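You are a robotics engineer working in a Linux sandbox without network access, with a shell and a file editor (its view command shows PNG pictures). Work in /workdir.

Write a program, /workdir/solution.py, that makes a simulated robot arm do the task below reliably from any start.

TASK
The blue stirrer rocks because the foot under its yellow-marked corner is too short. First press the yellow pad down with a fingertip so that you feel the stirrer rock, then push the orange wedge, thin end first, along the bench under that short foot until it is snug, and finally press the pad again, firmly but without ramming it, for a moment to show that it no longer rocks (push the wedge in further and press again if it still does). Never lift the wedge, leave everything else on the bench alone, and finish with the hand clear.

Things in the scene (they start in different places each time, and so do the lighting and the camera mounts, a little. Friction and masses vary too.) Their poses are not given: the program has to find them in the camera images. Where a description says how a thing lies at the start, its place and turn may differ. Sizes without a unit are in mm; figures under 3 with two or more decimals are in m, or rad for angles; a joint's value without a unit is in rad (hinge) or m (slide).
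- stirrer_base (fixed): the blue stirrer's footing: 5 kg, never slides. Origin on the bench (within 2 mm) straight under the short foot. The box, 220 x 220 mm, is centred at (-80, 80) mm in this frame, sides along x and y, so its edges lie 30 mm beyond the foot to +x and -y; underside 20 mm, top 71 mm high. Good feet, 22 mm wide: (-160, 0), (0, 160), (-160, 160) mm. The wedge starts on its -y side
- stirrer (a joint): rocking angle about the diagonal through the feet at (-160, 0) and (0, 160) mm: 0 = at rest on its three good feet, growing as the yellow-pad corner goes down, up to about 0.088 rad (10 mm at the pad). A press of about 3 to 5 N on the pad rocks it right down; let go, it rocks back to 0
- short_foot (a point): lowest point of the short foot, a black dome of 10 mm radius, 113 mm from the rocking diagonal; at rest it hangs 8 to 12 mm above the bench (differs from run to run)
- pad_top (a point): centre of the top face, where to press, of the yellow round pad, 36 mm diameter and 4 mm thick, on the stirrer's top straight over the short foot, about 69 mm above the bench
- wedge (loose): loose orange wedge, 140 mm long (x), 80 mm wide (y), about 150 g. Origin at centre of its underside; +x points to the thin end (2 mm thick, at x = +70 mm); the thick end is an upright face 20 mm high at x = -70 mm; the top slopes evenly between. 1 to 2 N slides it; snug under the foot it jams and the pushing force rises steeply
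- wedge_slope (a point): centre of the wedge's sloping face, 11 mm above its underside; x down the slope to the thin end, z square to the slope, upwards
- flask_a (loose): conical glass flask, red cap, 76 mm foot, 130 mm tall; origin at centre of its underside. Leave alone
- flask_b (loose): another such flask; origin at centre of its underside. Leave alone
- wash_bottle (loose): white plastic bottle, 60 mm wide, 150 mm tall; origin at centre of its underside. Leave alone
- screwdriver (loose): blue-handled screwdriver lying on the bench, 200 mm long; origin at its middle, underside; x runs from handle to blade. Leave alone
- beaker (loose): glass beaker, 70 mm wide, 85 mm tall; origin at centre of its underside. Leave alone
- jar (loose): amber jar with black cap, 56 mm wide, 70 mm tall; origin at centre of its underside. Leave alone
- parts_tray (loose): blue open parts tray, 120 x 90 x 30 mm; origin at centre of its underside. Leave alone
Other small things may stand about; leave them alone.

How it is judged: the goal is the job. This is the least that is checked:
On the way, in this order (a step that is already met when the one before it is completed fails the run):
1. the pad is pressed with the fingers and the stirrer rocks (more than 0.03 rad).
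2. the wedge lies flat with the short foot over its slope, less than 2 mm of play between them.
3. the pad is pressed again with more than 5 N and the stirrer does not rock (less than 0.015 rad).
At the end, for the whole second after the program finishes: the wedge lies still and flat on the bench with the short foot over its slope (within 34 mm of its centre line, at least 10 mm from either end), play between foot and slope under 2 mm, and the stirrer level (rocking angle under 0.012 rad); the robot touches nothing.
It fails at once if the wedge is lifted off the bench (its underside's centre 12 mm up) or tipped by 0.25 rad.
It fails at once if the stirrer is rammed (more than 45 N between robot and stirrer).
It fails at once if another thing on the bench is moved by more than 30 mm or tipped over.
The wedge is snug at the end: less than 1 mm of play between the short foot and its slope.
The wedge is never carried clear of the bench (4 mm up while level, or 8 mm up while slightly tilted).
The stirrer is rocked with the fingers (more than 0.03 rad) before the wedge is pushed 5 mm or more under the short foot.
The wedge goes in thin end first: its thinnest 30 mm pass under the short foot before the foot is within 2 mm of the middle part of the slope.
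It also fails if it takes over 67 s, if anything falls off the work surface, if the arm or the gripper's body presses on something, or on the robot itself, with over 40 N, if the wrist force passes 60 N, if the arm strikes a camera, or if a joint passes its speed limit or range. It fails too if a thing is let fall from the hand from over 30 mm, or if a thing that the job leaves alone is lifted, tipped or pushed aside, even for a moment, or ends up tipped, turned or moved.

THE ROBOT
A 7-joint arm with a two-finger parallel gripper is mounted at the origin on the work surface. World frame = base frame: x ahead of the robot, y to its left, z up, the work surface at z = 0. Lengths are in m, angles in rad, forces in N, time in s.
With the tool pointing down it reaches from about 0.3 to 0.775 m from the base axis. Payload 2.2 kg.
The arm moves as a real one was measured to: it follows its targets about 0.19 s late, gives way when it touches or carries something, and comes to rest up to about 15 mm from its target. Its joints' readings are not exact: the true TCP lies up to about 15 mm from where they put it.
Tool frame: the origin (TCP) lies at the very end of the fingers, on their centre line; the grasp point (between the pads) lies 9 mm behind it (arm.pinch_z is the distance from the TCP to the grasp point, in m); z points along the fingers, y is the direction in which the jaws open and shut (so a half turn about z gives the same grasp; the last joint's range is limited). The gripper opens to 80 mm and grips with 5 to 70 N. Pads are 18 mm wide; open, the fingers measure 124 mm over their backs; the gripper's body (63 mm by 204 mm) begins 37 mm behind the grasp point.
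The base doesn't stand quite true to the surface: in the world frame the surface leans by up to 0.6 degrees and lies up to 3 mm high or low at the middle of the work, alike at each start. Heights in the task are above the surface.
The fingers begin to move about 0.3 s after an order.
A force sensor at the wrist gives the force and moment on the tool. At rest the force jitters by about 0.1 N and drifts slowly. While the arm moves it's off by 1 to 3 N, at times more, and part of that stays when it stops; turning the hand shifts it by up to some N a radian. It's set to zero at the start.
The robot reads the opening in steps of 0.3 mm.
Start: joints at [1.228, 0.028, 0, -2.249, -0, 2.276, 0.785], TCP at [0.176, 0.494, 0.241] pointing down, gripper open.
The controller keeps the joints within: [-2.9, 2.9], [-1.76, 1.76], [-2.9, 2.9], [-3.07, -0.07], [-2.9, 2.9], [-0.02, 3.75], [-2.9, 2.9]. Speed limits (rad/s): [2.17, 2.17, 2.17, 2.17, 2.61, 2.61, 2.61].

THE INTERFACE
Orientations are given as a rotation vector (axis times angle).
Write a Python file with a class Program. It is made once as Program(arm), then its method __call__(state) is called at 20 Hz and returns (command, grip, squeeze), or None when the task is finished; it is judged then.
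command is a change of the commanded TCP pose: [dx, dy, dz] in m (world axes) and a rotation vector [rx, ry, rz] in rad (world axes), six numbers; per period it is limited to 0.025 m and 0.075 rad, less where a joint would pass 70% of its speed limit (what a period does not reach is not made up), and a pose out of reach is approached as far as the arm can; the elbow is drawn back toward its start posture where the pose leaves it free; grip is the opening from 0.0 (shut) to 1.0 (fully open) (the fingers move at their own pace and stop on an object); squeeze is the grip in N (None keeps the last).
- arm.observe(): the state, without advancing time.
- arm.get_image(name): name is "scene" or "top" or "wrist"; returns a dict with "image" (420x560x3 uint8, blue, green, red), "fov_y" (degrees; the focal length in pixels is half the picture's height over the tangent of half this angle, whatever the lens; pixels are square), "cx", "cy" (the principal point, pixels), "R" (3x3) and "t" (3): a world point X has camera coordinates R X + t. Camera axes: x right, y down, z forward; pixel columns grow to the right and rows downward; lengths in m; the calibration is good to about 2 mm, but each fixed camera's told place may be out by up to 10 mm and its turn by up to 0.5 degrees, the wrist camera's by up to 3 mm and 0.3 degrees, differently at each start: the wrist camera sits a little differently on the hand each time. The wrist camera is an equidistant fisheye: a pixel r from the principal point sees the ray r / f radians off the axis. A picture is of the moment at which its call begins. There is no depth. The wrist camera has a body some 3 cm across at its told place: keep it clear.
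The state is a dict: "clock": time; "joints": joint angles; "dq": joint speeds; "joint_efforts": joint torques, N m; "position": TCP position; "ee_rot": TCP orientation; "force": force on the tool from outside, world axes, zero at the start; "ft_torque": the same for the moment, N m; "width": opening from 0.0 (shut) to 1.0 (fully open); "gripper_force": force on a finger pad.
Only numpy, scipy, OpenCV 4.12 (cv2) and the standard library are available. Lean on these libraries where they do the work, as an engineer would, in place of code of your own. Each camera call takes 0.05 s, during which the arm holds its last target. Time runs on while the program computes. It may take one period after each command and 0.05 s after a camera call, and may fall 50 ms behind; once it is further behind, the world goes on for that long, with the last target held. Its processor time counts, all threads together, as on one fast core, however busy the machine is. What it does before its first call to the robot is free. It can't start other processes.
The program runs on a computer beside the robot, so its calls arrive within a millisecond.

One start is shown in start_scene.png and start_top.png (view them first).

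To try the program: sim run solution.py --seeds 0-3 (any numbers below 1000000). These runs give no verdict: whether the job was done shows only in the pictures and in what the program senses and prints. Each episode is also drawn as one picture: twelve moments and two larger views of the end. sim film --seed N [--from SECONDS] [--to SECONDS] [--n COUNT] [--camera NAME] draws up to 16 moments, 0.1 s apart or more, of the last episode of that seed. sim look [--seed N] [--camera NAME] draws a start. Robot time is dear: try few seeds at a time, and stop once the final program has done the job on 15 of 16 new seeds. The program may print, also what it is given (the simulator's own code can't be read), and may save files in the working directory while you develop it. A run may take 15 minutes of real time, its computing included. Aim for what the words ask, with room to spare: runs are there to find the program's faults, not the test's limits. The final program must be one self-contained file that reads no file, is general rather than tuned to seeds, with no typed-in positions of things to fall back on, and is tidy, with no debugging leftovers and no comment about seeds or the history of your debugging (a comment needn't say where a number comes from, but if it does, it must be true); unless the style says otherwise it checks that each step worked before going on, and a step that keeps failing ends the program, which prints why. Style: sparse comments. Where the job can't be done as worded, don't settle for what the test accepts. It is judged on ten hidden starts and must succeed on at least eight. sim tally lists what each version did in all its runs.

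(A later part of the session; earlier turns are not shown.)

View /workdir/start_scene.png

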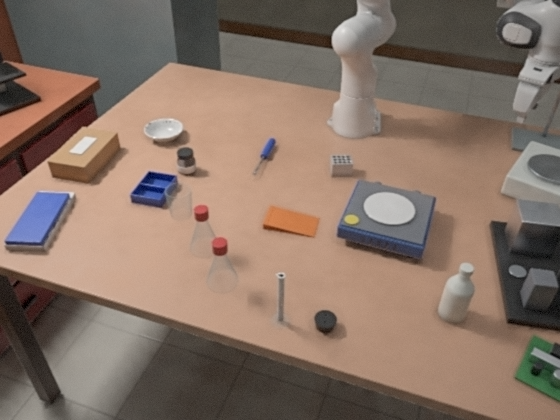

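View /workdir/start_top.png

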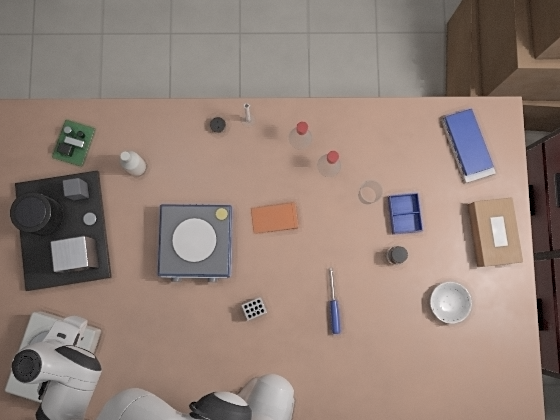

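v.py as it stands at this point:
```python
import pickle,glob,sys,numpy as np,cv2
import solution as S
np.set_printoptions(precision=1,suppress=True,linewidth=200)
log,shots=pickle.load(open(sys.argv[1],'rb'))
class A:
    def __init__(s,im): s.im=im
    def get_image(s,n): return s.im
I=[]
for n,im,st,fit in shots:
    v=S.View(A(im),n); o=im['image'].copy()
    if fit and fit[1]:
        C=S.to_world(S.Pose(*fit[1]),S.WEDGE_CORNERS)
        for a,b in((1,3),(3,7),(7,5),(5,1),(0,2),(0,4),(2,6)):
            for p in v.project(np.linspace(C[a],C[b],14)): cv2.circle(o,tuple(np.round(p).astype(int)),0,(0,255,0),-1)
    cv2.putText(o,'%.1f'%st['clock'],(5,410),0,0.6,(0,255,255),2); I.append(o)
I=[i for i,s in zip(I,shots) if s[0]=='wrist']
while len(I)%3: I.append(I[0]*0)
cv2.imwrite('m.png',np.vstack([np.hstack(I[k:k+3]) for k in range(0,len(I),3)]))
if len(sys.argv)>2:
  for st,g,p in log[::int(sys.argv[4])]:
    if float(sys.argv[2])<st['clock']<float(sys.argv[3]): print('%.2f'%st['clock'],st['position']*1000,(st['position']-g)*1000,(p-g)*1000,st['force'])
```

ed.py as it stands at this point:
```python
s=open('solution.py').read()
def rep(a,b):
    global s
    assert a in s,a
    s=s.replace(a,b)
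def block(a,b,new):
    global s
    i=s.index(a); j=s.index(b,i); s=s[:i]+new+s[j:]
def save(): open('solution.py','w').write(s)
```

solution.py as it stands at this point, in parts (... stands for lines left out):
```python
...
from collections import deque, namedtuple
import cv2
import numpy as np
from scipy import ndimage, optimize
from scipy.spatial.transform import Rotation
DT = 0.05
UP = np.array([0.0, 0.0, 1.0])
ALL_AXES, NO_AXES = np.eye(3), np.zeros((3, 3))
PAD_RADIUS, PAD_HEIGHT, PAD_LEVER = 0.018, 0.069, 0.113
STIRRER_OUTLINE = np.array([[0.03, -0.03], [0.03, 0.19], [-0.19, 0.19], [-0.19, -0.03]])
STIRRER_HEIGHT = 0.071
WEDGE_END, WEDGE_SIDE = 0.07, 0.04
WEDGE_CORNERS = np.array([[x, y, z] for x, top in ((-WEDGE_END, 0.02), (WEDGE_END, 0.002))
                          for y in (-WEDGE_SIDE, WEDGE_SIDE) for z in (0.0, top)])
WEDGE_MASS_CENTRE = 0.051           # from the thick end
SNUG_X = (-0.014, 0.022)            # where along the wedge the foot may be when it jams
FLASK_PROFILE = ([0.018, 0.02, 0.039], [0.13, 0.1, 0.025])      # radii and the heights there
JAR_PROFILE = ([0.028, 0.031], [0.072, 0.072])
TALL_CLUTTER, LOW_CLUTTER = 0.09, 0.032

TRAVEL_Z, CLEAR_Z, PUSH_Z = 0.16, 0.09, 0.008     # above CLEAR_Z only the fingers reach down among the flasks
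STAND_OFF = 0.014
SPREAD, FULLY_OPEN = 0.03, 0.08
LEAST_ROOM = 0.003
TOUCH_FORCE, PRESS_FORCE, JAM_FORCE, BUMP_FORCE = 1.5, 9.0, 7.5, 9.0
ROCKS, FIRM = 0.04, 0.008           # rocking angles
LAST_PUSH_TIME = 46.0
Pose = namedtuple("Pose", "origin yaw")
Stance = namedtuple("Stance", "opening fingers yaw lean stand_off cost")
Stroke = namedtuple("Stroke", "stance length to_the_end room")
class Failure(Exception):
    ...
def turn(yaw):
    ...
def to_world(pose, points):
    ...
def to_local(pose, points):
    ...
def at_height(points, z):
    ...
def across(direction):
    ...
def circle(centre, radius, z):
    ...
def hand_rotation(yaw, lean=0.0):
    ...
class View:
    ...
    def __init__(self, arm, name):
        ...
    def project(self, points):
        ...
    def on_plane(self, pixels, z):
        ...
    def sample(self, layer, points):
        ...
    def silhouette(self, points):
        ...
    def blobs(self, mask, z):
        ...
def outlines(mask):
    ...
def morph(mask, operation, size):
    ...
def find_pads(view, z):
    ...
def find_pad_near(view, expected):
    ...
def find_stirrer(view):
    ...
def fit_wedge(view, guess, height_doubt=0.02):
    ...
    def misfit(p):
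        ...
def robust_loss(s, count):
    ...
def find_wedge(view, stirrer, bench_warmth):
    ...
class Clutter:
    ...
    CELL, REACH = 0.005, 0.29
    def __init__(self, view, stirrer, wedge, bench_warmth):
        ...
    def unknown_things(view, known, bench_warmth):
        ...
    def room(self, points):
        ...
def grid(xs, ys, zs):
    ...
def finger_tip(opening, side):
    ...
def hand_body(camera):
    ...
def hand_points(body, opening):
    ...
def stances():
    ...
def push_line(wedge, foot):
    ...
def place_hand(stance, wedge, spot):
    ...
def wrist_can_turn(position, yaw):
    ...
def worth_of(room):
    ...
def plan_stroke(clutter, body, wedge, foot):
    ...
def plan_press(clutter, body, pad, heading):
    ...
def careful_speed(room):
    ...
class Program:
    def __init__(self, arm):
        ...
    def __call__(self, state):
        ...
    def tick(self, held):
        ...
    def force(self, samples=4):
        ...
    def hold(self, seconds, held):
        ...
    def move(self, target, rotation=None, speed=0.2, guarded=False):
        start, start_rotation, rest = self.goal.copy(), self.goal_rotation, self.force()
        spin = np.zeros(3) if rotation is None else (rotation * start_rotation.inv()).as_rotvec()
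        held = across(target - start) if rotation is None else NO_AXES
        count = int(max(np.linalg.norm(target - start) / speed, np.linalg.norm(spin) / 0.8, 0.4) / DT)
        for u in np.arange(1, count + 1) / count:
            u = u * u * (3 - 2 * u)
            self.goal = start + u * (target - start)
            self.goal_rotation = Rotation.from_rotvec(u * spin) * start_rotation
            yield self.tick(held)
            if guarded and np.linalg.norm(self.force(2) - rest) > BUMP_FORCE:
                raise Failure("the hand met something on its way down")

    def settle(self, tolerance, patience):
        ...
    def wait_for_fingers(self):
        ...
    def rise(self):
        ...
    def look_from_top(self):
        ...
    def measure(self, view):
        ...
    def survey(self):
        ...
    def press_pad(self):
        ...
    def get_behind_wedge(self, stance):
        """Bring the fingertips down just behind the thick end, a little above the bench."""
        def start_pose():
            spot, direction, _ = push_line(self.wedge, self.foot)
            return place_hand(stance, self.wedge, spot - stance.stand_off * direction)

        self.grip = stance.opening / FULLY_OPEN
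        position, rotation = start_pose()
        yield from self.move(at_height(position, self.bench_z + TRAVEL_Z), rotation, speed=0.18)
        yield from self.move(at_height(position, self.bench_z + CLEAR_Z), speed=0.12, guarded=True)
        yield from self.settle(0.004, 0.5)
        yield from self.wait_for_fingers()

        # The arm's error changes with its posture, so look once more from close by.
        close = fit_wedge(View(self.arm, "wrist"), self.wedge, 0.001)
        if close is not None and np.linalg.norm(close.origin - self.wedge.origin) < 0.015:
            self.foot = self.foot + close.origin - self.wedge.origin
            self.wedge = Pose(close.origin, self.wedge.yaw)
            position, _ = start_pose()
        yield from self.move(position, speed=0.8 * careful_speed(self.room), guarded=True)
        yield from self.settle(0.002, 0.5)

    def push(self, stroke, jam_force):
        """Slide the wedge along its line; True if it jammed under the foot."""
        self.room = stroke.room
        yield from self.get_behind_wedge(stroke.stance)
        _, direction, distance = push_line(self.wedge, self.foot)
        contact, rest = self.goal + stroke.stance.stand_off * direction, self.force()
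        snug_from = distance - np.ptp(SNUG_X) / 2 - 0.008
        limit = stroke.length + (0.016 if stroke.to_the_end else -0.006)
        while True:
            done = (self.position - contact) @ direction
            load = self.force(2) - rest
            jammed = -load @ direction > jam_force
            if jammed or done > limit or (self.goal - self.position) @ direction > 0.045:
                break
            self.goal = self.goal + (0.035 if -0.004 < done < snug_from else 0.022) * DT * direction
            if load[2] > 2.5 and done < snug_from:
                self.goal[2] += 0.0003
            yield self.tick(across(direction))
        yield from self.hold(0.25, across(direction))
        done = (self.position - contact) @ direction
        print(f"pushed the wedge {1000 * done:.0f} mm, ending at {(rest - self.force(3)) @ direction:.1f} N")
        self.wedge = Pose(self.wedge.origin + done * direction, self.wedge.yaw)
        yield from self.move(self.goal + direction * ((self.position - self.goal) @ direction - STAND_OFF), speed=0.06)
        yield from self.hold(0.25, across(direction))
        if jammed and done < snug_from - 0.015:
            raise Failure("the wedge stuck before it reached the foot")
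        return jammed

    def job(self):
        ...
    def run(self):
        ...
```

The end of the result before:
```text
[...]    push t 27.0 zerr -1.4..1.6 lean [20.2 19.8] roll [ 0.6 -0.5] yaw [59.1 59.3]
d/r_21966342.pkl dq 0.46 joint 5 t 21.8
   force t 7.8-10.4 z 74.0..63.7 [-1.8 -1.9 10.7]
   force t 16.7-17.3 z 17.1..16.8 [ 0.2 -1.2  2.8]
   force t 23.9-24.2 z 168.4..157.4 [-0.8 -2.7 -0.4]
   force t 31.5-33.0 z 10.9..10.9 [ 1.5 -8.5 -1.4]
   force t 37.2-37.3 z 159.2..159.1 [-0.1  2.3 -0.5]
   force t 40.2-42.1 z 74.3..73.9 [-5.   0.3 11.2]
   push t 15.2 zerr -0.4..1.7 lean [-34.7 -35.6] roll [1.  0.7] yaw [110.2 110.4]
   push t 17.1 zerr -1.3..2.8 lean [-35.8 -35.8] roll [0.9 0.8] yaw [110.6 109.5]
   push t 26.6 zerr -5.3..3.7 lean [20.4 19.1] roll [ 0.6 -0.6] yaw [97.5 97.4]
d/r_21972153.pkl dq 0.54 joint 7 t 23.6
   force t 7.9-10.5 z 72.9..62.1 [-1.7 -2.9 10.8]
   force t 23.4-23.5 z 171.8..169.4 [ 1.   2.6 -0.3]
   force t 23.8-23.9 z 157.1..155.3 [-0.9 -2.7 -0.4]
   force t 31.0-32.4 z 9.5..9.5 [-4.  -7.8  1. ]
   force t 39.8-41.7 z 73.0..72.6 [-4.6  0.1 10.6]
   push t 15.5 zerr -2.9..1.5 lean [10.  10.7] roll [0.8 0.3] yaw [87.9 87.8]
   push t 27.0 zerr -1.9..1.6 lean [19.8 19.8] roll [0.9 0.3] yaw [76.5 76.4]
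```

```bash
cd /workdir; python3 v.py d/r_21928710.pkl 16 19 2; sim film --seed 31 --from 16.2 --to 18 --n 4 --camera wrist
```

```text
16.07 [ 650.2 -392.4    9.8] [ 0.5 -0.3  0.6] [ 5.8 -5.6 -2.2] [ 0.2 -0.3 -0.2]
16.18 [ 650.6 -392.6    9.3] [ 0.8 -1.7  0. ] [ 5.4 -5.6 -2.2] [-0.3 -0.1  0.1]
16.27 [ 651.1 -393.    10. ] [ 1.3 -4.3  0.8] [ 4.8 -5.6 -2.7] [-0.  -0.2  0.3]
16.38 [ 651.5 -392.9   10.3] [ 1.6 -6.3  1. ] [ 4.3 -5.5 -3.1] [-0.3 -0.4 -0.3]
16.48 [ 652.3 -392.2   10.4] [ 2.3 -7.8  1.2] [ 3.4 -5.5 -3.4] [-0.1 -0.6 -0.4]
16.57 [ 653.3 -391.1   10.5] [ 3.3 -8.9  1.2] [ 2.1 -5.5 -3.7] [-0.1 -0.5  0.1]
16.68 [ 654.1 -389.7    9.7] [ 4.  -9.8  0.4] [ 0.8 -5.4 -3.6] [ 0.2 -0.8  0.2]
16.77 [ 654.3 -389.     8.4] [  4.2 -11.3  -1.2] [-0.4 -5.4 -2.9] [-2.8  0.5  5.4]
16.88 [ 654.4 -388.8    8.4] [  4.2 -13.3  -1.5] [-1.5 -5.4 -2.7] [-0.7 -1.6  2.2]
16.98 [ 654.4 -388.6    8.2] [  4.1 -15.3  -1.7] [-2.7 -5.3 -2.2] [-0.2 -2.1  1.9]
17.07 [ 654.2 -387.6    8. ] [  3.8 -16.4  -1.8] [-3.7 -5.3 -1.6] [ 0.3 -1.8  1.5]
17.18 [ 653.7 -385.5    8. ] [  3.3 -16.6  -1.8] [-4.4 -5.3 -1.1] [ 0.1 -2.   1.3]
17.27 [ 652.9 -382.9    8.1] [  2.5 -16.2  -1.8] [-4.9 -5.3 -0.7] [-0.1 -1.7  1.2]
17.38 [ 652.1 -380.2    8.2] [  1.6 -16.9  -1.7] [-5.1 -5.3 -0.3] [ 0.4 -1.7  1.3]
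17.48 [ 651.3 -377.8    8.1] [  0.7 -18.   -1.7] [-5.1 -5.3  0.1] [ 0.2 -1.7  0.6]
17.57 [ 650.7 -375.2    8.1] [ -0.  -18.9  -1.7] [-5.  -5.3  0.6] [-0.  -2.1  0.6]
17.68 [ 650.3 -372.1    8.2] [ -0.6 -19.4  -1.7] [-4.9 -5.3  1. ] [-0.2 -1.6  0.6]
17.77 [ 650.  -368.7    8.3] [ -1.  -19.4  -1.6] [-4.6 -5.3  1.3] [ 0.2 -1.6  0.4]
17.88 [ 649.9 -365.     8.3] [ -1.2 -19.3  -1.5] [-4.4 -5.3  1.7] [ 0.1 -1.2 -0.2]
17.98 [ 650.  -361.2    8.4] [ -1.2 -18.9  -1.5] [-4.2 -5.3  2. ] [-0.6 -0.9  0.2]
18.07 [ 650.3 -357.2    8.4] [ -1.  -18.4  -1.4] [-4.2 -5.3  2.4] [-0.1 -1.  -0.1]
18.18 [ 650.6 -353.2    8.5] [ -0.7 -17.9  -1.4] [-4.2 -5.3  2.7] [ 0.1 -0.5 -0.1]
18.27 [ 650.9 -349.2    8.5] [ -0.6 -17.5  -1.3] [-4.2 -5.3  3. ] [-0.3 -0.6 -0.3]
18.38 [ 651.  -345.5    8.6] [ -0.5 -17.2  -1.3] [-4.2 -5.3  3.3] [-0.2 -0.5 -0.5]
18.48 [ 651.1 -341.8    8.7] [ -0.5 -17.1  -1.1] [-4.2 -5.3  3.6] [-0.1 -0.5 -0.3]
18.57 [ 651.2 -338.4    9. ] [ -0.6 -17.1  -0.9] [-4.2 -5.3  3.7] [ 0.  -0.8 -0.5]
18.68 [ 651.3 -334.9    9.3] [ -0.6 -17.1  -0.6] [-4.2 -5.3  3.8] [-0.  -0.6 -0.4]
18.77 [ 651.4 -331.4    9.5] [ -0.6 -17.2  -0.4] [-4.2 -5.3  3.8] [-0.6 -0.9 -0.3]
18.88 [ 651.5 -327.9    9.6] [ -0.6 -17.1  -0.3] [-4.1 -5.3  3.8] [-0.  -1.  -0.2]
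18.98 [ 651.6 -324.4    9.6] [ -0.6 -17.1  -0.2] [-4.1 -5.3  3.9] [-0.1 -0.7 -0.2]
picture: /workdir/pics/part_0_31.png
```

View /workdir/pics/part_0_31.png

View /workdir/m.png

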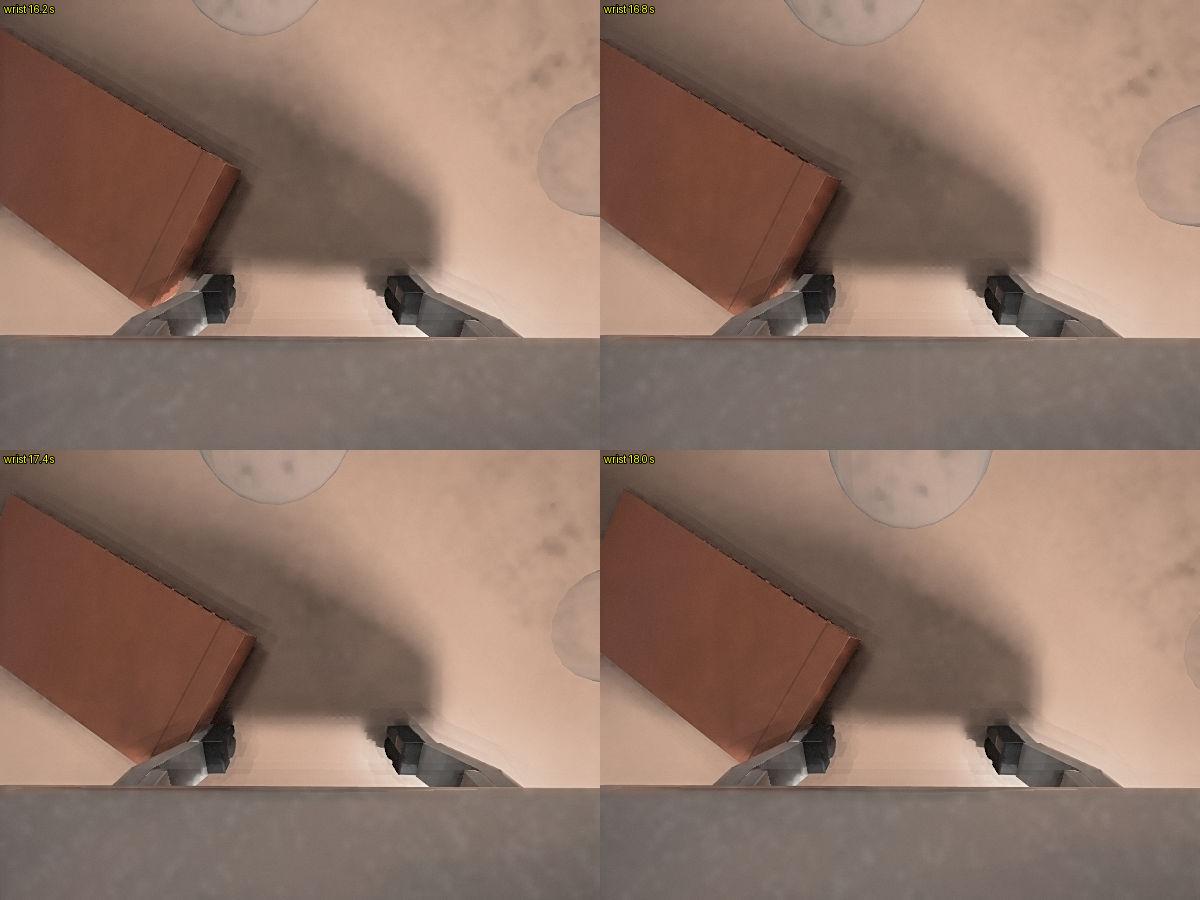

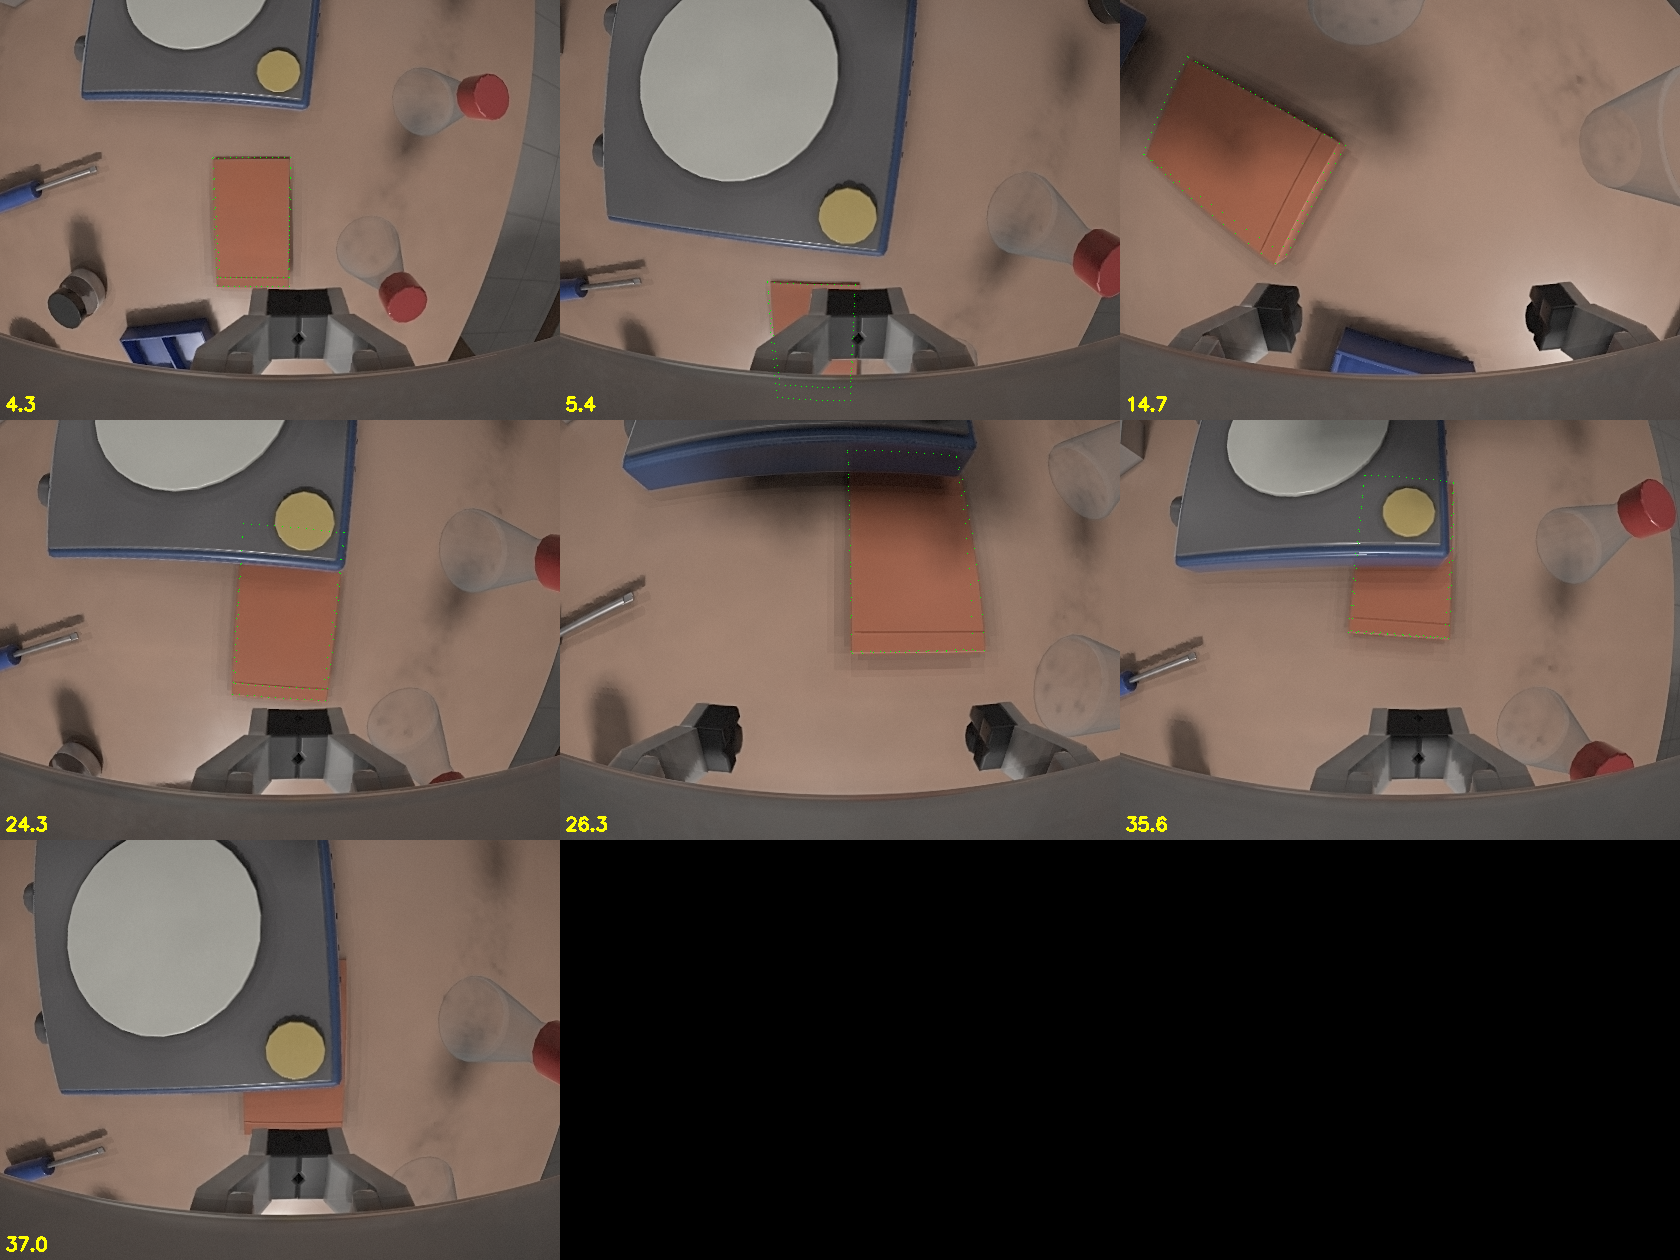

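```bash
cd /workdir; python3 - <<'E'
from ed import *
rep("0.16, 0.09, 0.008","0.16, 0.09, 0.009")
rep("np.linalg.norm(spin) / 0.8","np.linalg.norm(spin) / 0.65")
rep('''"""Bring the fingertips down just behind the thick end, a little above the bench."""''','''"""Bring the fingertips down just behind the thick end, a little above the bench; returns the free force."""''')
rep("""        yield from self.move(position, speed=0.8 * careful_speed(self.room), guarded=True)
        yield from self.settle(0.002, 0.5)
""","""        rest = self.force()
        yield from self.move(position, speed=0.8 * careful_speed(self.room), guarded=True)
        yield from self.settle(0.002, 0.5)
        if self.force()[2] - rest[2] > 2 * TOUCH_FORCE:
            if self.position[2] > position[2] + 0.008:
                raise Failure("the fingers landed on something behind the wedge")
            yield from self.move(at_height(position, self.position[2] + 0.004))
            yield from self.settle(0.002, 0.8)
        return rest
""")
rep("        yield from self.get_behind_wedge(stroke.stance)","        rest = yield from self.get_behind_wedge(stroke.stance)")
rep("contact, rest = self.goal + stroke.stance.stand_off * direction, self.force()","contact = self.goal + stroke.stance.stand_off * direction")
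rep("""            if load[2] > 2.5 and done < snug_from:
                self.goal[2] += 0.0003
""","""            if load[2] > 2.5 and done < snug_from:      # scraping the bench
                self.goal[2] = min(self.goal[2] + 0.0003, contact[2] + 0.003)
""")
save()
E
cat solution.py
```

```text
"""Feel the stirrer rock, push the wedge under its short foot, and press again to prove it firm."""
from collections import deque, namedtuple

import cv2
import numpy as np
from scipy import ndimage, optimize
from scipy.spatial.transform import Rotation

DT = 0.05
UP = np.array([0.0, 0.0, 1.0])
ALL_AXES, NO_AXES = np.eye(3), np.zeros((3, 3))

PAD_RADIUS, PAD_HEIGHT, PAD_LEVER = 0.018, 0.069, 0.113
STIRRER_OUTLINE = np.array([[0.03, -0.03], [0.03, 0.19], [-0.19, 0.19], [-0.19, -0.03]])
STIRRER_HEIGHT = 0.071
WEDGE_END, WEDGE_SIDE = 0.07, 0.04
WEDGE_CORNERS = np.array([[x, y, z] for x, top in ((-WEDGE_END, 0.02), (WEDGE_END, 0.002))
                          for y in (-WEDGE_SIDE, WEDGE_SIDE) for z in (0.0, top)])
WEDGE_MASS_CENTRE = 0.051           # from the thick end
SNUG_X = (-0.014, 0.022)            # where along the wedge the foot may be when it jams
FLASK_PROFILE = ([0.018, 0.02, 0.039], [0.13, 0.1, 0.025])      # radii and the heights there
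JAR_PROFILE = ([0.028, 0.031], [0.072, 0.072])
TALL_CLUTTER, LOW_CLUTTER = 0.09, 0.032

TRAVEL_Z, CLEAR_Z, PUSH_Z = 0.16, 0.09, 0.009     # above CLEAR_Z only the fingers reach down among the flasks
STAND_OFF = 0.014
SPREAD, FULLY_OPEN = 0.03, 0.08
LEAST_ROOM = 0.003
TOUCH_FORCE, PRESS_FORCE, JAM_FORCE, BUMP_FORCE = 1.5, 9.0, 7.5, 9.0
ROCKS, FIRM = 0.04, 0.008           # rocking angles
LAST_PUSH_TIME = 46.0

Pose = namedtuple("Pose", "origin yaw")
Stance = namedtuple("Stance", "opening fingers yaw lean stand_off cost")
Stroke = namedtuple("Stroke", "stance length to_the_end room")


class Failure(Exception):
    pass


def turn(yaw):
    return Rotation.from_euler("z", yaw).as_matrix()


def to_world(pose, points):
    return points @ turn(pose.yaw).T + pose.origin


def to_local(pose, points):
    return (points - pose.origin) @ turn(pose.yaw)


def at_height(points, z):
    points = np.asarray(points)[..., :2]
    return np.concatenate([points, np.full(points.shape[:-1] + (1,), z)], axis=-1)


def across(direction):
    return ALL_AXES - np.outer(direction, direction) / (direction @ direction + 1e-12)


def circle(centre, radius, z):
    a = np.linspace(0, 2 * np.pi, 24, endpoint=False)
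    return at_height(centre[:2] + radius * np.c_[np.cos(a), np.sin(a)], z)


def hand_rotation(yaw, lean=0.0):
    """Fingers down with the camera side facing `yaw`; a positive lean tips the hand back from that side."""
    return Rotation.from_euler("ZYX", [yaw, -lean, np.pi])


# ---------------------------------------------------------------- vision

class View:
    """One picture, its geometry, and colour measures that shadows hardly change."""

    def __init__(self, arm, name):
        shot = arm.get_image(name)
        self.fisheye = name == "wrist"
        self.R, self.t = np.asarray(shot["R"]), np.asarray(shot["t"])
        self.eye = -self.R.T @ self.t
        self.centre = np.array([shot["cx"], shot["cy"]])
        self.shape = shot["image"].shape[:2]
        self.f = self.shape[0] / 2 / np.tan(np.radians(shot["fov_y"]) / 2)
        b, g, r = cv2.split(cv2.log(cv2.GaussianBlur(shot["image"].astype(np.float32), (0, 0), 1.0) + 4))
        self.light = (b + g + r) / 3
        self.warmth = r - (g + b) / 2
        self.yellow = (r - b > 0.08) & (2 * g - r - b > 0.07)
        self.red = (r - g > 0.36) & (g - b < 0.25 * (r - g))
        self.blue = b - r > 0.12

    def project(self, points):
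        p = points @ self.R.T + self.t
        if not self.fisheye:
            return self.centre + self.f * p[..., :2] / p[..., 2:]
        r = np.linalg.norm(p[..., :2], axis=-1, keepdims=True) + 1e-12
        return self.centre + self.f * np.arctan2(r, p[..., 2:]) * p[..., :2] / r

    def on_plane(self, pixels, z):
        p = (np.asarray(pixels, float) - self.centre) / self.f
        r = np.linalg.norm(p, axis=-1, keepdims=True) + 1e-12
        if self.fisheye:
            ray = np.concatenate([p * np.sin(r) / r, np.cos(r)], axis=-1) @ self.R
        else:
            ray = at_height(p, 1.0) @ self.R
        return self.eye + ray * (z - self.eye[2]) / ray[..., 2:]

    def sample(self, layer, points):
        uv = self.project(points)
        return ndimage.map_coordinates(layer.astype(np.float32), [uv[..., 1], uv[..., 0]], order=1)

    def silhouette(self, points):
        mask = np.zeros(self.shape, np.uint8)
        cv2.fillConvexPoly(mask, cv2.convexHull(np.round(self.project(points)).astype(np.int32)), 1)
        return mask > 0

    def blobs(self, mask, z):
        """(centre, sorted sides, outline pixels) of each patch of the mask, taken to lie at height z."""
        for outline in outlines(mask):
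            if len(outline) >= 8:
                flat = self.on_plane(outline, z)[:, :2].astype(np.float32)
                centre, sides, _ = cv2.minAreaRect(flat)
                yield at_height(centre, z), sorted(sides), outline


def outlines(mask):
    found, _ = cv2.findContours(mask.astype(np.uint8), cv2.RETR_EXTERNAL, cv2.CHAIN_APPROX_NONE)
    return [c[:, 0] for c in found]


def morph(mask, operation, size):
    kernel = cv2.getStructuringElement(cv2.MORPH_ELLIPSE, (size, size))
    return cv2.morphologyEx(mask.astype(np.uint8), operation, kernel) > 0


def find_pads(view, z):
    """Centres of the yellow discs that are the size of the pad when taken to lie at height z."""
    for _, (short, long), outline in view.blobs(view.yellow, z):
        if 0.02 < short and long < 0.052:
            rim = view.on_plane(outline, z - 0.001)[:, :2]
            fit = optimize.least_squares(lambda p: np.linalg.norm(rim - p[:2], axis=1) - p[2],
                                         np.r_[rim.mean(0), PAD_RADIUS], loss="soft_l1", f_scale=0.001)
            yield at_height(fit.x, z)


def find_pad_near(view, expected):
    return next((pad for pad in find_pads(view, expected[2]) if np.linalg.norm(pad - expected) < 0.05), None)


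def find_stirrer(view):
    """The stirrer's frame: turn its outline about the pad until it has cold colours inside and bench outside."""
    yaws = np.radians(np.arange(-180, 180))
    best, best_score = None, 0.06
    for pad in find_pads(view, PAD_HEIGHT):
        score = 0
        for side in (-1, 1):
            corners = STIRRER_OUTLINE + side * 0.005 * np.sign(STIRRER_OUTLINE)
            rim = at_height(np.linspace(corners, np.roll(corners, 1, axis=0), 20).reshape(-1, 2), -0.01)
            score += side * view.sample(view.warmth.clip(0, 0.25), pad + rim @ np.swapaxes(turn(yaws), 1, 2)).mean(axis=1)
        if score.max() > best_score:
            best, best_score = Pose(at_height(pad, 0.0), yaws[score.argmax()]), score.max()
    if best is None:
        raise Failure("the stirrer and its yellow pad are not in the top view")
    return best


def fit_wedge(view, guess, height_doubt=0.02):
    """Fit the wedge's silhouette to the unhidden part of the orange patch near `guess`; None if it won't fit."""
    around = view.silhouette(to_world(guess, WEDGE_CORNERS * [1.6, 2.2, 1]))
    coloured = (view.warmth > 0.12) & (view.light > 3.2) & ~morph(view.red | view.yellow, cv2.MORPH_DILATE, 3)
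    seen = view.warmth[around & coloured]
    if len(seen) < 500:
        return None
    split, _ = cv2.threshold((seen.clip(0, 1) * 255).astype(np.uint8), 0, 1, cv2.THRESH_OTSU)
    bench, orange = np.median(seen[seen * 255 < split + 1]), np.median(seen[seen * 255 >= split])
    if orange - bench < 0.1:
        return None
    patch = morph((view.warmth > (orange + bench) / 2) & coloured & around, cv2.MORPH_OPEN, 5)
    hidden = ~coloured | (view.warmth < 0.75 * bench) | ~around
    hidden[[0, -1]] = hidden[:, [0, -1]] = True
    outline = np.concatenate(outlines(patch) + [np.zeros((0, 2), int)])
    outline = outline[~morph(hidden, cv2.MORPH_DILATE, 13 if view.fisheye else 7)[outline[:, 1], outline[:, 0]]]
    if len(outline) < 50:
        return None
    z = guess.origin[2]
    edge = view.on_plane(outline[::1 + len(outline) // 200], z)[:, :2]
    pixel = (view.eye[2] - z) / view.f
    start = np.r_[guess.origin, guess.yaw]

    def misfit(p):
        rays = to_world(Pose(p[:3], p[3]), WEDGE_CORNERS) - view.eye
        shadow = (view.eye + rays * (z - view.eye[2]) / rays[:, 2:])[:, :2]
        hull = shadow[cv2.convexHull(shadow.astype(np.float32), returnPoints=False)[:, 0]]
        side = np.roll(hull, -1, axis=0) - hull
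        normal = side[:, ::-1] * [1, -1] / np.linalg.norm(side, axis=1, keepdims=True)
        return (edge @ normal.T - (hull * normal).sum(axis=1)).max(axis=1)

    p = start
    for scale in (0.006, 0.001):
        p = optimize.least_squares(
            lambda p: np.r_[misfit(p), 0.002 * (p - start) / [0.03, 0.03, height_doubt, 0.3]], p,
            loss=lambda s: robust_loss(s, len(edge)), f_scale=scale, x_scale=[1, 1, 1, 15], max_nfev=15).x
    if np.mean(np.abs(misfit(p)) < 0.001 + 1.5 * pixel) < 0.6:
        return None
    return Pose(p[:3], p[3])


def robust_loss(s, count):
    """Cauchy loss on the first `count` squared residuals, plain squares on the rest."""
    rho = np.array([np.log1p(s), 1 / (1 + s), -1 / (1 + s) ** 2])
    rho[0, count:], rho[1, count:], rho[2, count:] = s[count:], 1, 0
    return rho


def find_wedge(view, stirrer, bench_warmth):
    """The wedge in the top view, taking the end nearer the foot for the thin one."""
    orange = morph((view.warmth > bench_warmth + 0.11) & ~view.red, cv2.MORPH_OPEN, 3)
    for centre, (short, long), outline in view.blobs(orange, 0.01):
        towards = stirrer.origin - at_height(centre, 0.0)
        if 0.06 < short < 0.11 and 0.1 < long < 0.17 and np.linalg.norm(towards) < 0.35:
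            flat = view.on_plane(outline, 0.01)[:, :2]
            axis = np.linalg.eigh(np.cov(flat.T))[1][:, 1]
            axis *= np.sign(axis @ towards[:2])
            wedge = fit_wedge(view, Pose(at_height(centre, 0.0), np.arctan2(axis[1], axis[0])), 1e-4)
            if wedge is not None:
                return wedge
    raise Failure("the wedge is not in the top view")


class Clutter:
    """Distance from any point near the job to the things that must not be touched."""
    CELL, REACH = 0.005, 0.29

    def __init__(self, view, stirrer, wedge, bench_warmth):
        middle = (stirrer.origin + to_world(wedge, np.array([-WEDGE_END, 0, 0]))) / 2
        self.corner = at_height(middle - self.REACH, 0.0)
        ticks = np.arange(0, 2 * self.REACH, self.CELL)
        cells = at_height(np.stack(np.meshgrid(ticks, ticks, indexing="ij"), axis=-1), 0.0) + self.corner
        box = to_world(stirrer, at_height(STIRRER_OUTLINE, 0.0))
        known = view.silhouette(np.r_[box, box + STIRRER_HEIGHT * UP]) | view.silhouette(to_world(wedge, WEDGE_CORNERS))

        # Flasks and jar are placed by their caps.
        self.height = np.zeros(cells.shape[:2])
        usual_light = cv2.medianBlur((view.light * 45).astype(np.uint8), 61) / 45
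        black = (view.light < usual_light - 0.45) & (view.warmth < bench_warmth) & ~morph(view.blue, cv2.MORPH_DILATE, 3)
        for caps, (radii, heights) in ((view.red, FLASK_PROFILE), (morph(black, cv2.MORPH_OPEN, 7), JAR_PROFILE)):
            for cap, (short, long), _ in view.blobs(caps & ~known, heights[0] - 0.008):
                if radii[0] < short and long < 3.3 * radii[0]:
                    r = np.linalg.norm((cells - cap)[..., :2], axis=-1)
                    self.height = np.maximum(self.height, np.interp(r, radii, heights, right=0))
                    known |= view.silhouette(np.r_[circle(cap, radii[-1], 0.0), circle(cap, radii[0], heights[0])])

        # Whatever stands on the bench fills its silhouette from the bench upwards.
        for mask, top in zip(self.unknown_things(view, known, bench_warmth), (LOW_CLUTTER, TALL_CLUTTER)):
            levels = np.linspace(0.005, top, 6)
            inside = view.sample(mask, cells + levels[:, None, None, None] * UP) > 0.5
            reach = np.cumprod(inside, axis=0).sum(axis=0)
            self.height = np.maximum(self.height, np.r_[0, levels][reach])

        # The stirrer is measured together with the wedge, so it needs less margin than the rest.
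        local = to_local(stirrer, cells)[..., :2]
        on_stirrer = ((local > STIRRER_OUTLINE.min(0) + 0.004) & (local < STIRRER_OUTLINE.max(0) - 0.004)).all(axis=-1)
        self.height[on_stirrer] = STIRRER_HEIGHT - 0.004
        solid = self.height[..., None] > np.arange(0.001, 0.17, self.CELL)
        self.distance = ndimage.distance_transform_edt(~solid, self.CELL) - self.CELL / 2
        self.foot_from_top = self.foot = stirrer.origin

    @staticmethod
    def unknown_things(view, known, bench_warmth):
        """Masks of low things (blue or slender) and of all others; glass looks a little paler than the bench."""
        excess = view.warmth - bench_warmth
        benchlike = np.where(np.abs(excess) < 0.1, excess, 0)
        excess -= (cv2.medianBlur((benchlike * 1000 + 128).astype(np.uint8), 61) - 127.5) / 1000
        # Colour bleeds, so an edge lies about halfway to the strongest colour near it.
        pale = excess < np.minimum(-0.013, 0.45 * ndimage.minimum_filter(excess, 7))
        odd = (pale | (excess > 0.13)) & ~morph(known, cv2.MORPH_DILATE, 7)
        low = odd & morph(view.blue, cv2.MORPH_DILATE, 7)
        tall = np.zeros(view.shape, np.uint8)
        for _, (short, long), outline in view.blobs(morph(odd & ~low, cv2.MORPH_CLOSE, 3), 0.0):
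            if short > 0.026 and long < 0.3:
                cv2.fillConvexPoly(tall, cv2.convexHull(outline), 1)
            elif 0.02 < long < 0.3:
                low[outline[:, 1], outline[:, 0]] = True
        return morph(low, cv2.MORPH_CLOSE, 5), tall

    def room(self, points):
        """Least distance over the last axis of points, given in the frame in which `self.foot` was measured."""
        index = np.moveaxis((points - self.foot + self.foot_from_top - self.corner) / self.CELL, -1, 0)
        return ndimage.map_coordinates(self.distance, index, order=1, mode="nearest").min(axis=-1)


# ---------------------------------------------------------------- planning

def grid(xs, ys, zs):
    return np.stack(np.meshgrid(xs, ys, zs), axis=-1).reshape(-1, 3)


def finger_tip(opening, side):
    return grid([-0.009, 0.009], side * (opening / 2 + np.array([0, 0.008])), [0.0, -0.012])


def hand_body(camera):
    """Points on the underside and walls of the gripper's body, and around the wrist and its camera."""
    xs, ys = np.linspace(-0.0315, 0.0315, 4), np.linspace(-0.102, 0.102, 13)
    walls = [-0.07, -0.095, -0.125]
    return np.r_[grid(xs, ys, [-0.046]), grid(xs[[0, -1]], ys[::2], walls), grid(xs[1:-1], ys[[0, -1]], walls),
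                 circle(np.zeros(3), 0.05, -0.14)[::3], camera + grid([-0.016, 0.016], [-0.016, 0.016], [-0.016, 0.016])]


def hand_points(body, opening):
    fingers = [np.r_[finger_tip(opening, side), grid([-0.01, 0.01], [side * (opening / 2 + 0.013)], [0.0]),
                     grid([-0.01, 0.01], [side * (opening / 2 + 0.022)], [-0.025])]
               for side in (-1, 1)]
    return np.concatenate([body] + fingers)
< truncated lines 316-357 >
...wedge, foot):
    """The next straight push: all the way if one stance has room for that, else up to a change of stance."""
    spot, direction, distance = push_line(wedge, foot)
    stations = np.linspace(-STAND_OFF, max(distance, 0) + np.ptp(SNUG_X) / 2, 15)
    options = [s for s in stances() if wrist_can_turn(spot, wedge.yaw + s.yaw)]
    room = []
    for stance in options:
        position, rotation = place_hand(stance, wedge, spot)
        points = position + rotation.apply(hand_points(body, stance.opening))
        room.append(clutter.room(points + stations.clip(-stance.stand_off)[:, None, None] * direction))
    cost = np.array([s.cost for s in options])[:, None]
    # A push at a single point wanders, so long ones are worth less than two short ones.
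    wanders = np.array([s.opening != SPREAD for s in options])[:, None]
    room_before = np.minimum.accumulate(room, axis=1)
    room_after = np.fliplr(np.minimum.accumulate(np.fliplr(room), axis=1))
    before = worth_of(room_before) - cost - 0.15 * wanders * np.maximum(stations - 0.11, 0)
    after = worth_of(room_after) - cost - 0.15 * wanders * np.maximum(stations[-1] - stations - 0.125, 0)

    stop, best = len(stations) - 1, before[:, -1].max()
    for k in np.flatnonzero((stations > 0.02) & (stations < distance - 0.03)):
        resume = np.searchsorted(stations, stations[k] - STAND_OFF, side="right") - 1
        first, second = before[:, k].max(), after[:, resume].max()
        worth = min(first, second) + 0.05 * abs(first - second) - 0.004
        if worth > best:
            stop, best = k, worth
    choice = before[:, stop].argmax()
    return Stroke(options[choice], stations[stop], stop == len(stations) - 1, room_before[choice, stop])


def plan_press(clutter, body, pad, heading):
    """Hand yaw for pressing the pad: near the heading, with the gripper's body away from the flasks."""
    yaws = [heading + a for a in np.radians(np.arange(-90, 91, 10)) if wrist_can_turn(pad, heading + a)]
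    room = np.array([clutter.room(pad - 0.012 * UP + hand_rotation(yaw).apply(body)) for yaw in yaws])
    choice = np.argmax(np.minimum(room, 0.028) - 0.002 * np.abs(np.array(yaws) - heading))
    if room[choice] < LEAST_ROOM:
        raise Failure("no room for the hand over the pad")
    return yaws[choice], room[choice]


# ---------------------------------------------------------------- motion and the job

def careful_speed(room):
    """The hand strays sideways on quick vertical moves, so these are slower where there is little room."""
    return np.interp(room, [0.008, 0.025], [0.045, 0.09])


class Program:
    def __init__(self, arm):
        self.arm = arm
        self.steps = self.run()
        self.state = None
        self.grip = 0.0
        self.bench_z, self.bench_felt = 0.0, False
        self.room = 0.0

    def __call__(self, state):
        self.position = np.array(state["position"], float)
        if self.state is None:
            self.goal, self.sent, self.trim = self.position.copy(), self.position.copy(), np.zeros(3)
            self.goal_rotation = self.sent_rotation = Rotation.from_rotvec(state["ee_rot"])
            self.recent_goals = deque(maxlen=5)
            self.recent_forces = deque(maxlen=4)
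        self.state = state
        self.recent_forces.append(np.array(state["force"], float))
        command = next(self.steps, None)
        return None if command is None else (command, self.grip, 20.0)

    def tick(self, held):
        """One period's command. The arm's sag and joint friction are trimmed out along the `held` axes."""
        self.recent_goals.append(self.goal.copy())
        error = np.clip(held @ (self.recent_goals[0] - self.position), -0.006, 0.006)
        self.trim = np.clip(self.trim + 2.5 * DT * error, -0.018, 0.018)
        step = self.goal + self.trim + 0.4 * error - self.sent
        step /= max(1, np.linalg.norm(step) / 0.024)
        spin = (self.goal_rotation * self.sent_rotation.inv()).as_rotvec()
        spin /= max(1, np.linalg.norm(spin) / 0.07)
        self.sent = self.sent + step
        self.sent_rotation = Rotation.from_rotvec(spin) * self.sent_rotation
        return np.r_[step, spin]

    def force(self, samples=4):
        return np.mean(list(self.recent_forces)[-samples:], axis=0)

    def hold(self, seconds, held):
        for _ in range(round(seconds / DT)):
            yield self.tick(held)

    def move(self, target, rotation=None, speed=0.2, guarded=False):
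        start, start_rotation, rest = self.goal.copy(), self.goal_rotation, self.force()
        spin = np.zeros(3) if rotation is None else (rotation * start_rotation.inv()).as_rotvec()
        held = across(target - start) if rotation is None else NO_AXES
        count = int(max(np.linalg.norm(target - start) / speed, np.linalg.norm(spin) / 0.65, 0.4) / DT)
        for u in np.arange(1, count + 1) / count:
            u = u * u * (3 - 2 * u)
            self.goal = start + u * (target - start)
            self.goal_rotation = Rotation.from_rotvec(u * spin) * start_rotation
            yield self.tick(held)
            if guarded and np.linalg.norm(self.force(2) - rest) > BUMP_FORCE:
                raise Failure("the hand met something on its way down")

    def settle(self, tolerance, patience):
        yield from self.hold(0.25, NO_AXES)
        for _ in range(round(patience / DT)):
            if np.linalg.norm(self.goal - self.position) < tolerance and np.abs(self.state["dq"]).max() < 0.04:
                return
            yield self.tick(ALL_AXES)

    def wait_for_fingers(self):
        for _ in range(round(2.0 / DT)):
            if abs(self.state["width"] - self.grip) < 0.03:
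                return
            yield self.tick(ALL_AXES)
        raise Failure("the fingers did not reach their opening")

    def rise(self):
        """Straight up to travelling height, slowly while the gripper's body is among the glassware."""
        speed = 0.0
        while self.goal[2] < self.bench_z + TRAVEL_Z:
            limit = careful_speed(self.room) if self.position[2] < self.bench_z + CLEAR_Z - 0.02 else 0.16
            speed = min(speed + 0.5 * DT, limit)
            self.goal = self.goal + speed * DT * UP
            yield self.tick(across(UP))

    def look_from_top(self):
        view = View(self.arm, "top")
        stirrer = find_stirrer(view)
        bench_warmth = np.median(view.warmth[view.silhouette(circle(stirrer.origin, 0.3, 0.0))])
        self.wedge = find_wedge(view, stirrer, bench_warmth)
        self.foot = stirrer.origin
        self.clutter = Clutter(view, stirrer, self.wedge, bench_warmth)

    def measure(self, view):
        """Find the wedge and the foot in one wrist picture, in the arm's own frame."""
        guess = Pose(at_height(self.wedge.origin, self.bench_z), self.wedge.yaw)
        wedge = fit_wedge(view, guess, 1e-4 if self.bench_felt else 0.02)
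        pad = wedge and find_pad_near(view, at_height(self.foot, wedge.origin[2] + PAD_HEIGHT))
        if pad is None:
            return False
        self.wedge, self.bench_z = wedge, wedge.origin[2]
        self.foot = self.clutter.foot = at_height(pad, self.bench_z)
        return True

    def survey(self):
        yield from self.rise()
        self.grip = 0.0
        way = self.foot - to_world(self.wedge, np.array([-WEDGE_END, 0, 0]))
        span = np.linalg.norm(way)
        # Once the wedge is under the stirrer it is best seen from behind.
        back, lean = (span / 2, 0.0) if span > 0.14 else (0.115, 0.26)
        for extra in (0.0, 0.05):
            spot = at_height(self.foot - back * way / span, self.bench_z + max(TRAVEL_Z + 0.01, 1.12 * span) + extra)
            speed = 0.28 if np.linalg.norm(spot - self.goal) > 0.3 else 0.15
            yield from self.move(spot, hand_rotation(self.wedge.yaw, lean), speed)
            yield from self.settle(0.015, 0.8)
            view = View(self.arm, "wrist")
            if self.measure(view):
                hand = Rotation.from_rotvec(self.state["ee_rot"])
                self.body = hand_body(hand.inv().apply(view.eye - self.position))
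                return view
        raise Failure("the wrist camera cannot make out the wedge and the pad")

    def press_pad(self):
        """Press the pad with the shut fingertips and return the angle through which the stirrer gave way."""
        pad = self.foot + PAD_HEIGHT * UP
        yaw, self.room = plan_press(self.clutter, self.body, pad, self.wedge.yaw)
        yield from self.move(at_height(pad, self.bench_z + TRAVEL_Z), hand_rotation(yaw), speed=0.16)
        yield from self.settle(0.006, 0.4)
        pad = find_pad_near(View(self.arm, "wrist"), pad)
        if pad is None:
            raise Failure("lost sight of the pad")
        yield from self.wait_for_fingers()
        yield from self.move(pad + (0.009 if self.bench_felt else 0.014) * UP, speed=0.09, guarded=True)
        yield from self.settle(0.003, 0.4)

        # Once in touch nothing is held, as the pad swings outwards when it sinks.
        rest, touched = self.force(), None
        while touched is None or self.force(2)[2] - rest[2] < PRESS_FORCE:
            if touched is None and min(self.force(1)[2], self.force(2)[2]) - rest[2] > TOUCH_FORCE:
                touched = self.position[2]
            if self.position[2] < pad[2] - 0.03 or self.goal[2] < pad[2] - 0.06:
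                raise Failure("the finger found no firm stop on the pad")
            self.goal = self.goal - (0.016 if touched is None else 0.022) * DT * UP
            yield self.tick(across(UP) if touched is None else NO_AXES)
        yield from self.hold(0.8, NO_AXES)
        angle = (touched - self.position[2]) / PAD_LEVER
        print(f"pressed with {self.force()[2] - rest[2]:.1f} N: the stirrer gave {angle:.3f} rad")
        if not self.bench_felt and angle > ROCKS:
            self.bench_z, self.bench_felt = touched - PAD_HEIGHT, True
        yield from self.move(at_height(self.goal, touched + 0.008), speed=0.05)
        yield from self.rise()
        return angle

    def get_behind_wedge(self, stance):
        """Bring the fingertips down just behind the thick end, a little above the bench; returns the free force."""
        def start_pose():
            spot, direction, _ = push_line(self.wedge, self.foot)
            return place_hand(stance, self.wedge, spot - stance.stand_off * direction)

        self.grip = stance.opening / FULLY_OPEN
        position, rotation = start_pose()
        yield from self.move(at_height(position, self.bench_z + TRAVEL_Z), rotation, speed=0.18)
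        yield from self.move(at_height(position, self.bench_z + CLEAR_Z), speed=0.12, guarded=True)
        yield from self.settle(0.004, 0.5)
        yield from self.wait_for_fingers()

        # The arm's error changes with its posture, so look once more from close by.
        close = fit_wedge(View(self.arm, "wrist"), self.wedge, 0.001)
        if close is not None and np.linalg.norm(close.origin - self.wedge.origin) < 0.015:
            self.foot = self.foot + close.origin - self.wedge.origin
            self.wedge = Pose(close.origin, self.wedge.yaw)
            position, _ = start_pose()
        rest = self.force()
        yield from self.move(position, speed=0.8 * careful_speed(self.room), guarded=True)
        yield from self.settle(0.002, 0.5)
        if self.force()[2] - rest[2] > 2 * TOUCH_FORCE:
            if self.position[2] > position[2] + 0.008:
                raise Failure("the fingers landed on something behind the wedge")
            yield from self.move(at_height(position, self.position[2] + 0.004))
            yield from self.settle(0.002, 0.8)
        return rest

    def push(self, stroke, jam_force):
        """Slide the wedge along its line; True if it jammed under the foot."""
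        self.room = stroke.room
        rest = yield from self.get_behind_wedge(stroke.stance)
        _, direction, distance = push_line(self.wedge, self.foot)
        contact = self.goal + stroke.stance.stand_off * direction
        snug_from = distance - np.ptp(SNUG_X) / 2 - 0.008
        limit = stroke.length + (0.016 if stroke.to_the_end else -0.006)
        while True:
            done = (self.position - contact) @ direction
            load = self.force(2) - rest
            jammed = -load @ direction > jam_force
            if jammed or done > limit or (self.goal - self.position) @ direction > 0.045:
                break
            self.goal = self.goal + (0.035 if -0.004 < done < snug_from else 0.022) * DT * direction
            if load[2] > 2.5 and done < snug_from:      # scraping the bench
                self.goal[2] = min(self.goal[2] + 0.0003, contact[2] + 0.003)
            yield self.tick(across(direction))
        yield from self.hold(0.25, across(direction))
        done = (self.position - contact) @ direction
        print(f"pushed the wedge {1000 * done:.0f} mm, ending at {(rest - self.force(3)) @ direction:.1f} N")
        self.wedge = Pose(self.wedge.origin + done * direction, self.wedge.yaw)
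        yield from self.move(self.goal + direction * ((self.position - self.goal) @ direction - STAND_OFF), speed=0.06)
        yield from self.hold(0.25, across(direction))
        if jammed and done < snug_from - 0.015:
            raise Failure("the wedge stuck before it reached the foot")
        return jammed

    def job(self):
        self.look_from_top()
        for _ in range(2):
            view = yield from self.survey()
            if (yield from self.press_pad()) > ROCKS:
                break
        else:
            raise Failure("could not feel the stirrer rock")
        if not self.measure(view):      # again, now that touch has given the bench's height
            yield from self.survey()

        jam_force = JAM_FORCE
        while self.state["clock"] < LAST_PUSH_TIME:
            stroke = plan_stroke(self.clutter, self.body, self.wedge, self.foot)
            if stroke.room < LEAST_ROOM:
                raise Failure("no room for the hand behind the wedge")
            jammed = yield from self.push(stroke, jam_force)
            yield from self.survey()
            along, aside, _ = to_local(self.wedge, self.foot)
            print(f"foot {1000 * (WEDGE_END - along):.0f} mm in from the thin end, {1000 * aside:.0f} mm off the centre line")
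            if along < -0.04 or (jammed and (abs(aside) > 0.03 or along > 0.05)):
                raise Failure("the foot is not well on the wedge's slope")
            if jammed:
                if (yield from self.press_pad()) < FIRM:
                    return
                jam_force = 2 * JAM_FORCE
        raise Failure("no time left for another push")

    def run(self):
        try:
            yield from self.job()
            print("done: the wedge is snug and the stirrer no longer rocks")
        except Failure as reason:
            print(f"stopped: {reason}")
        yield from self.rise()
        yield from self.hold(0.4, NO_AXES)
```

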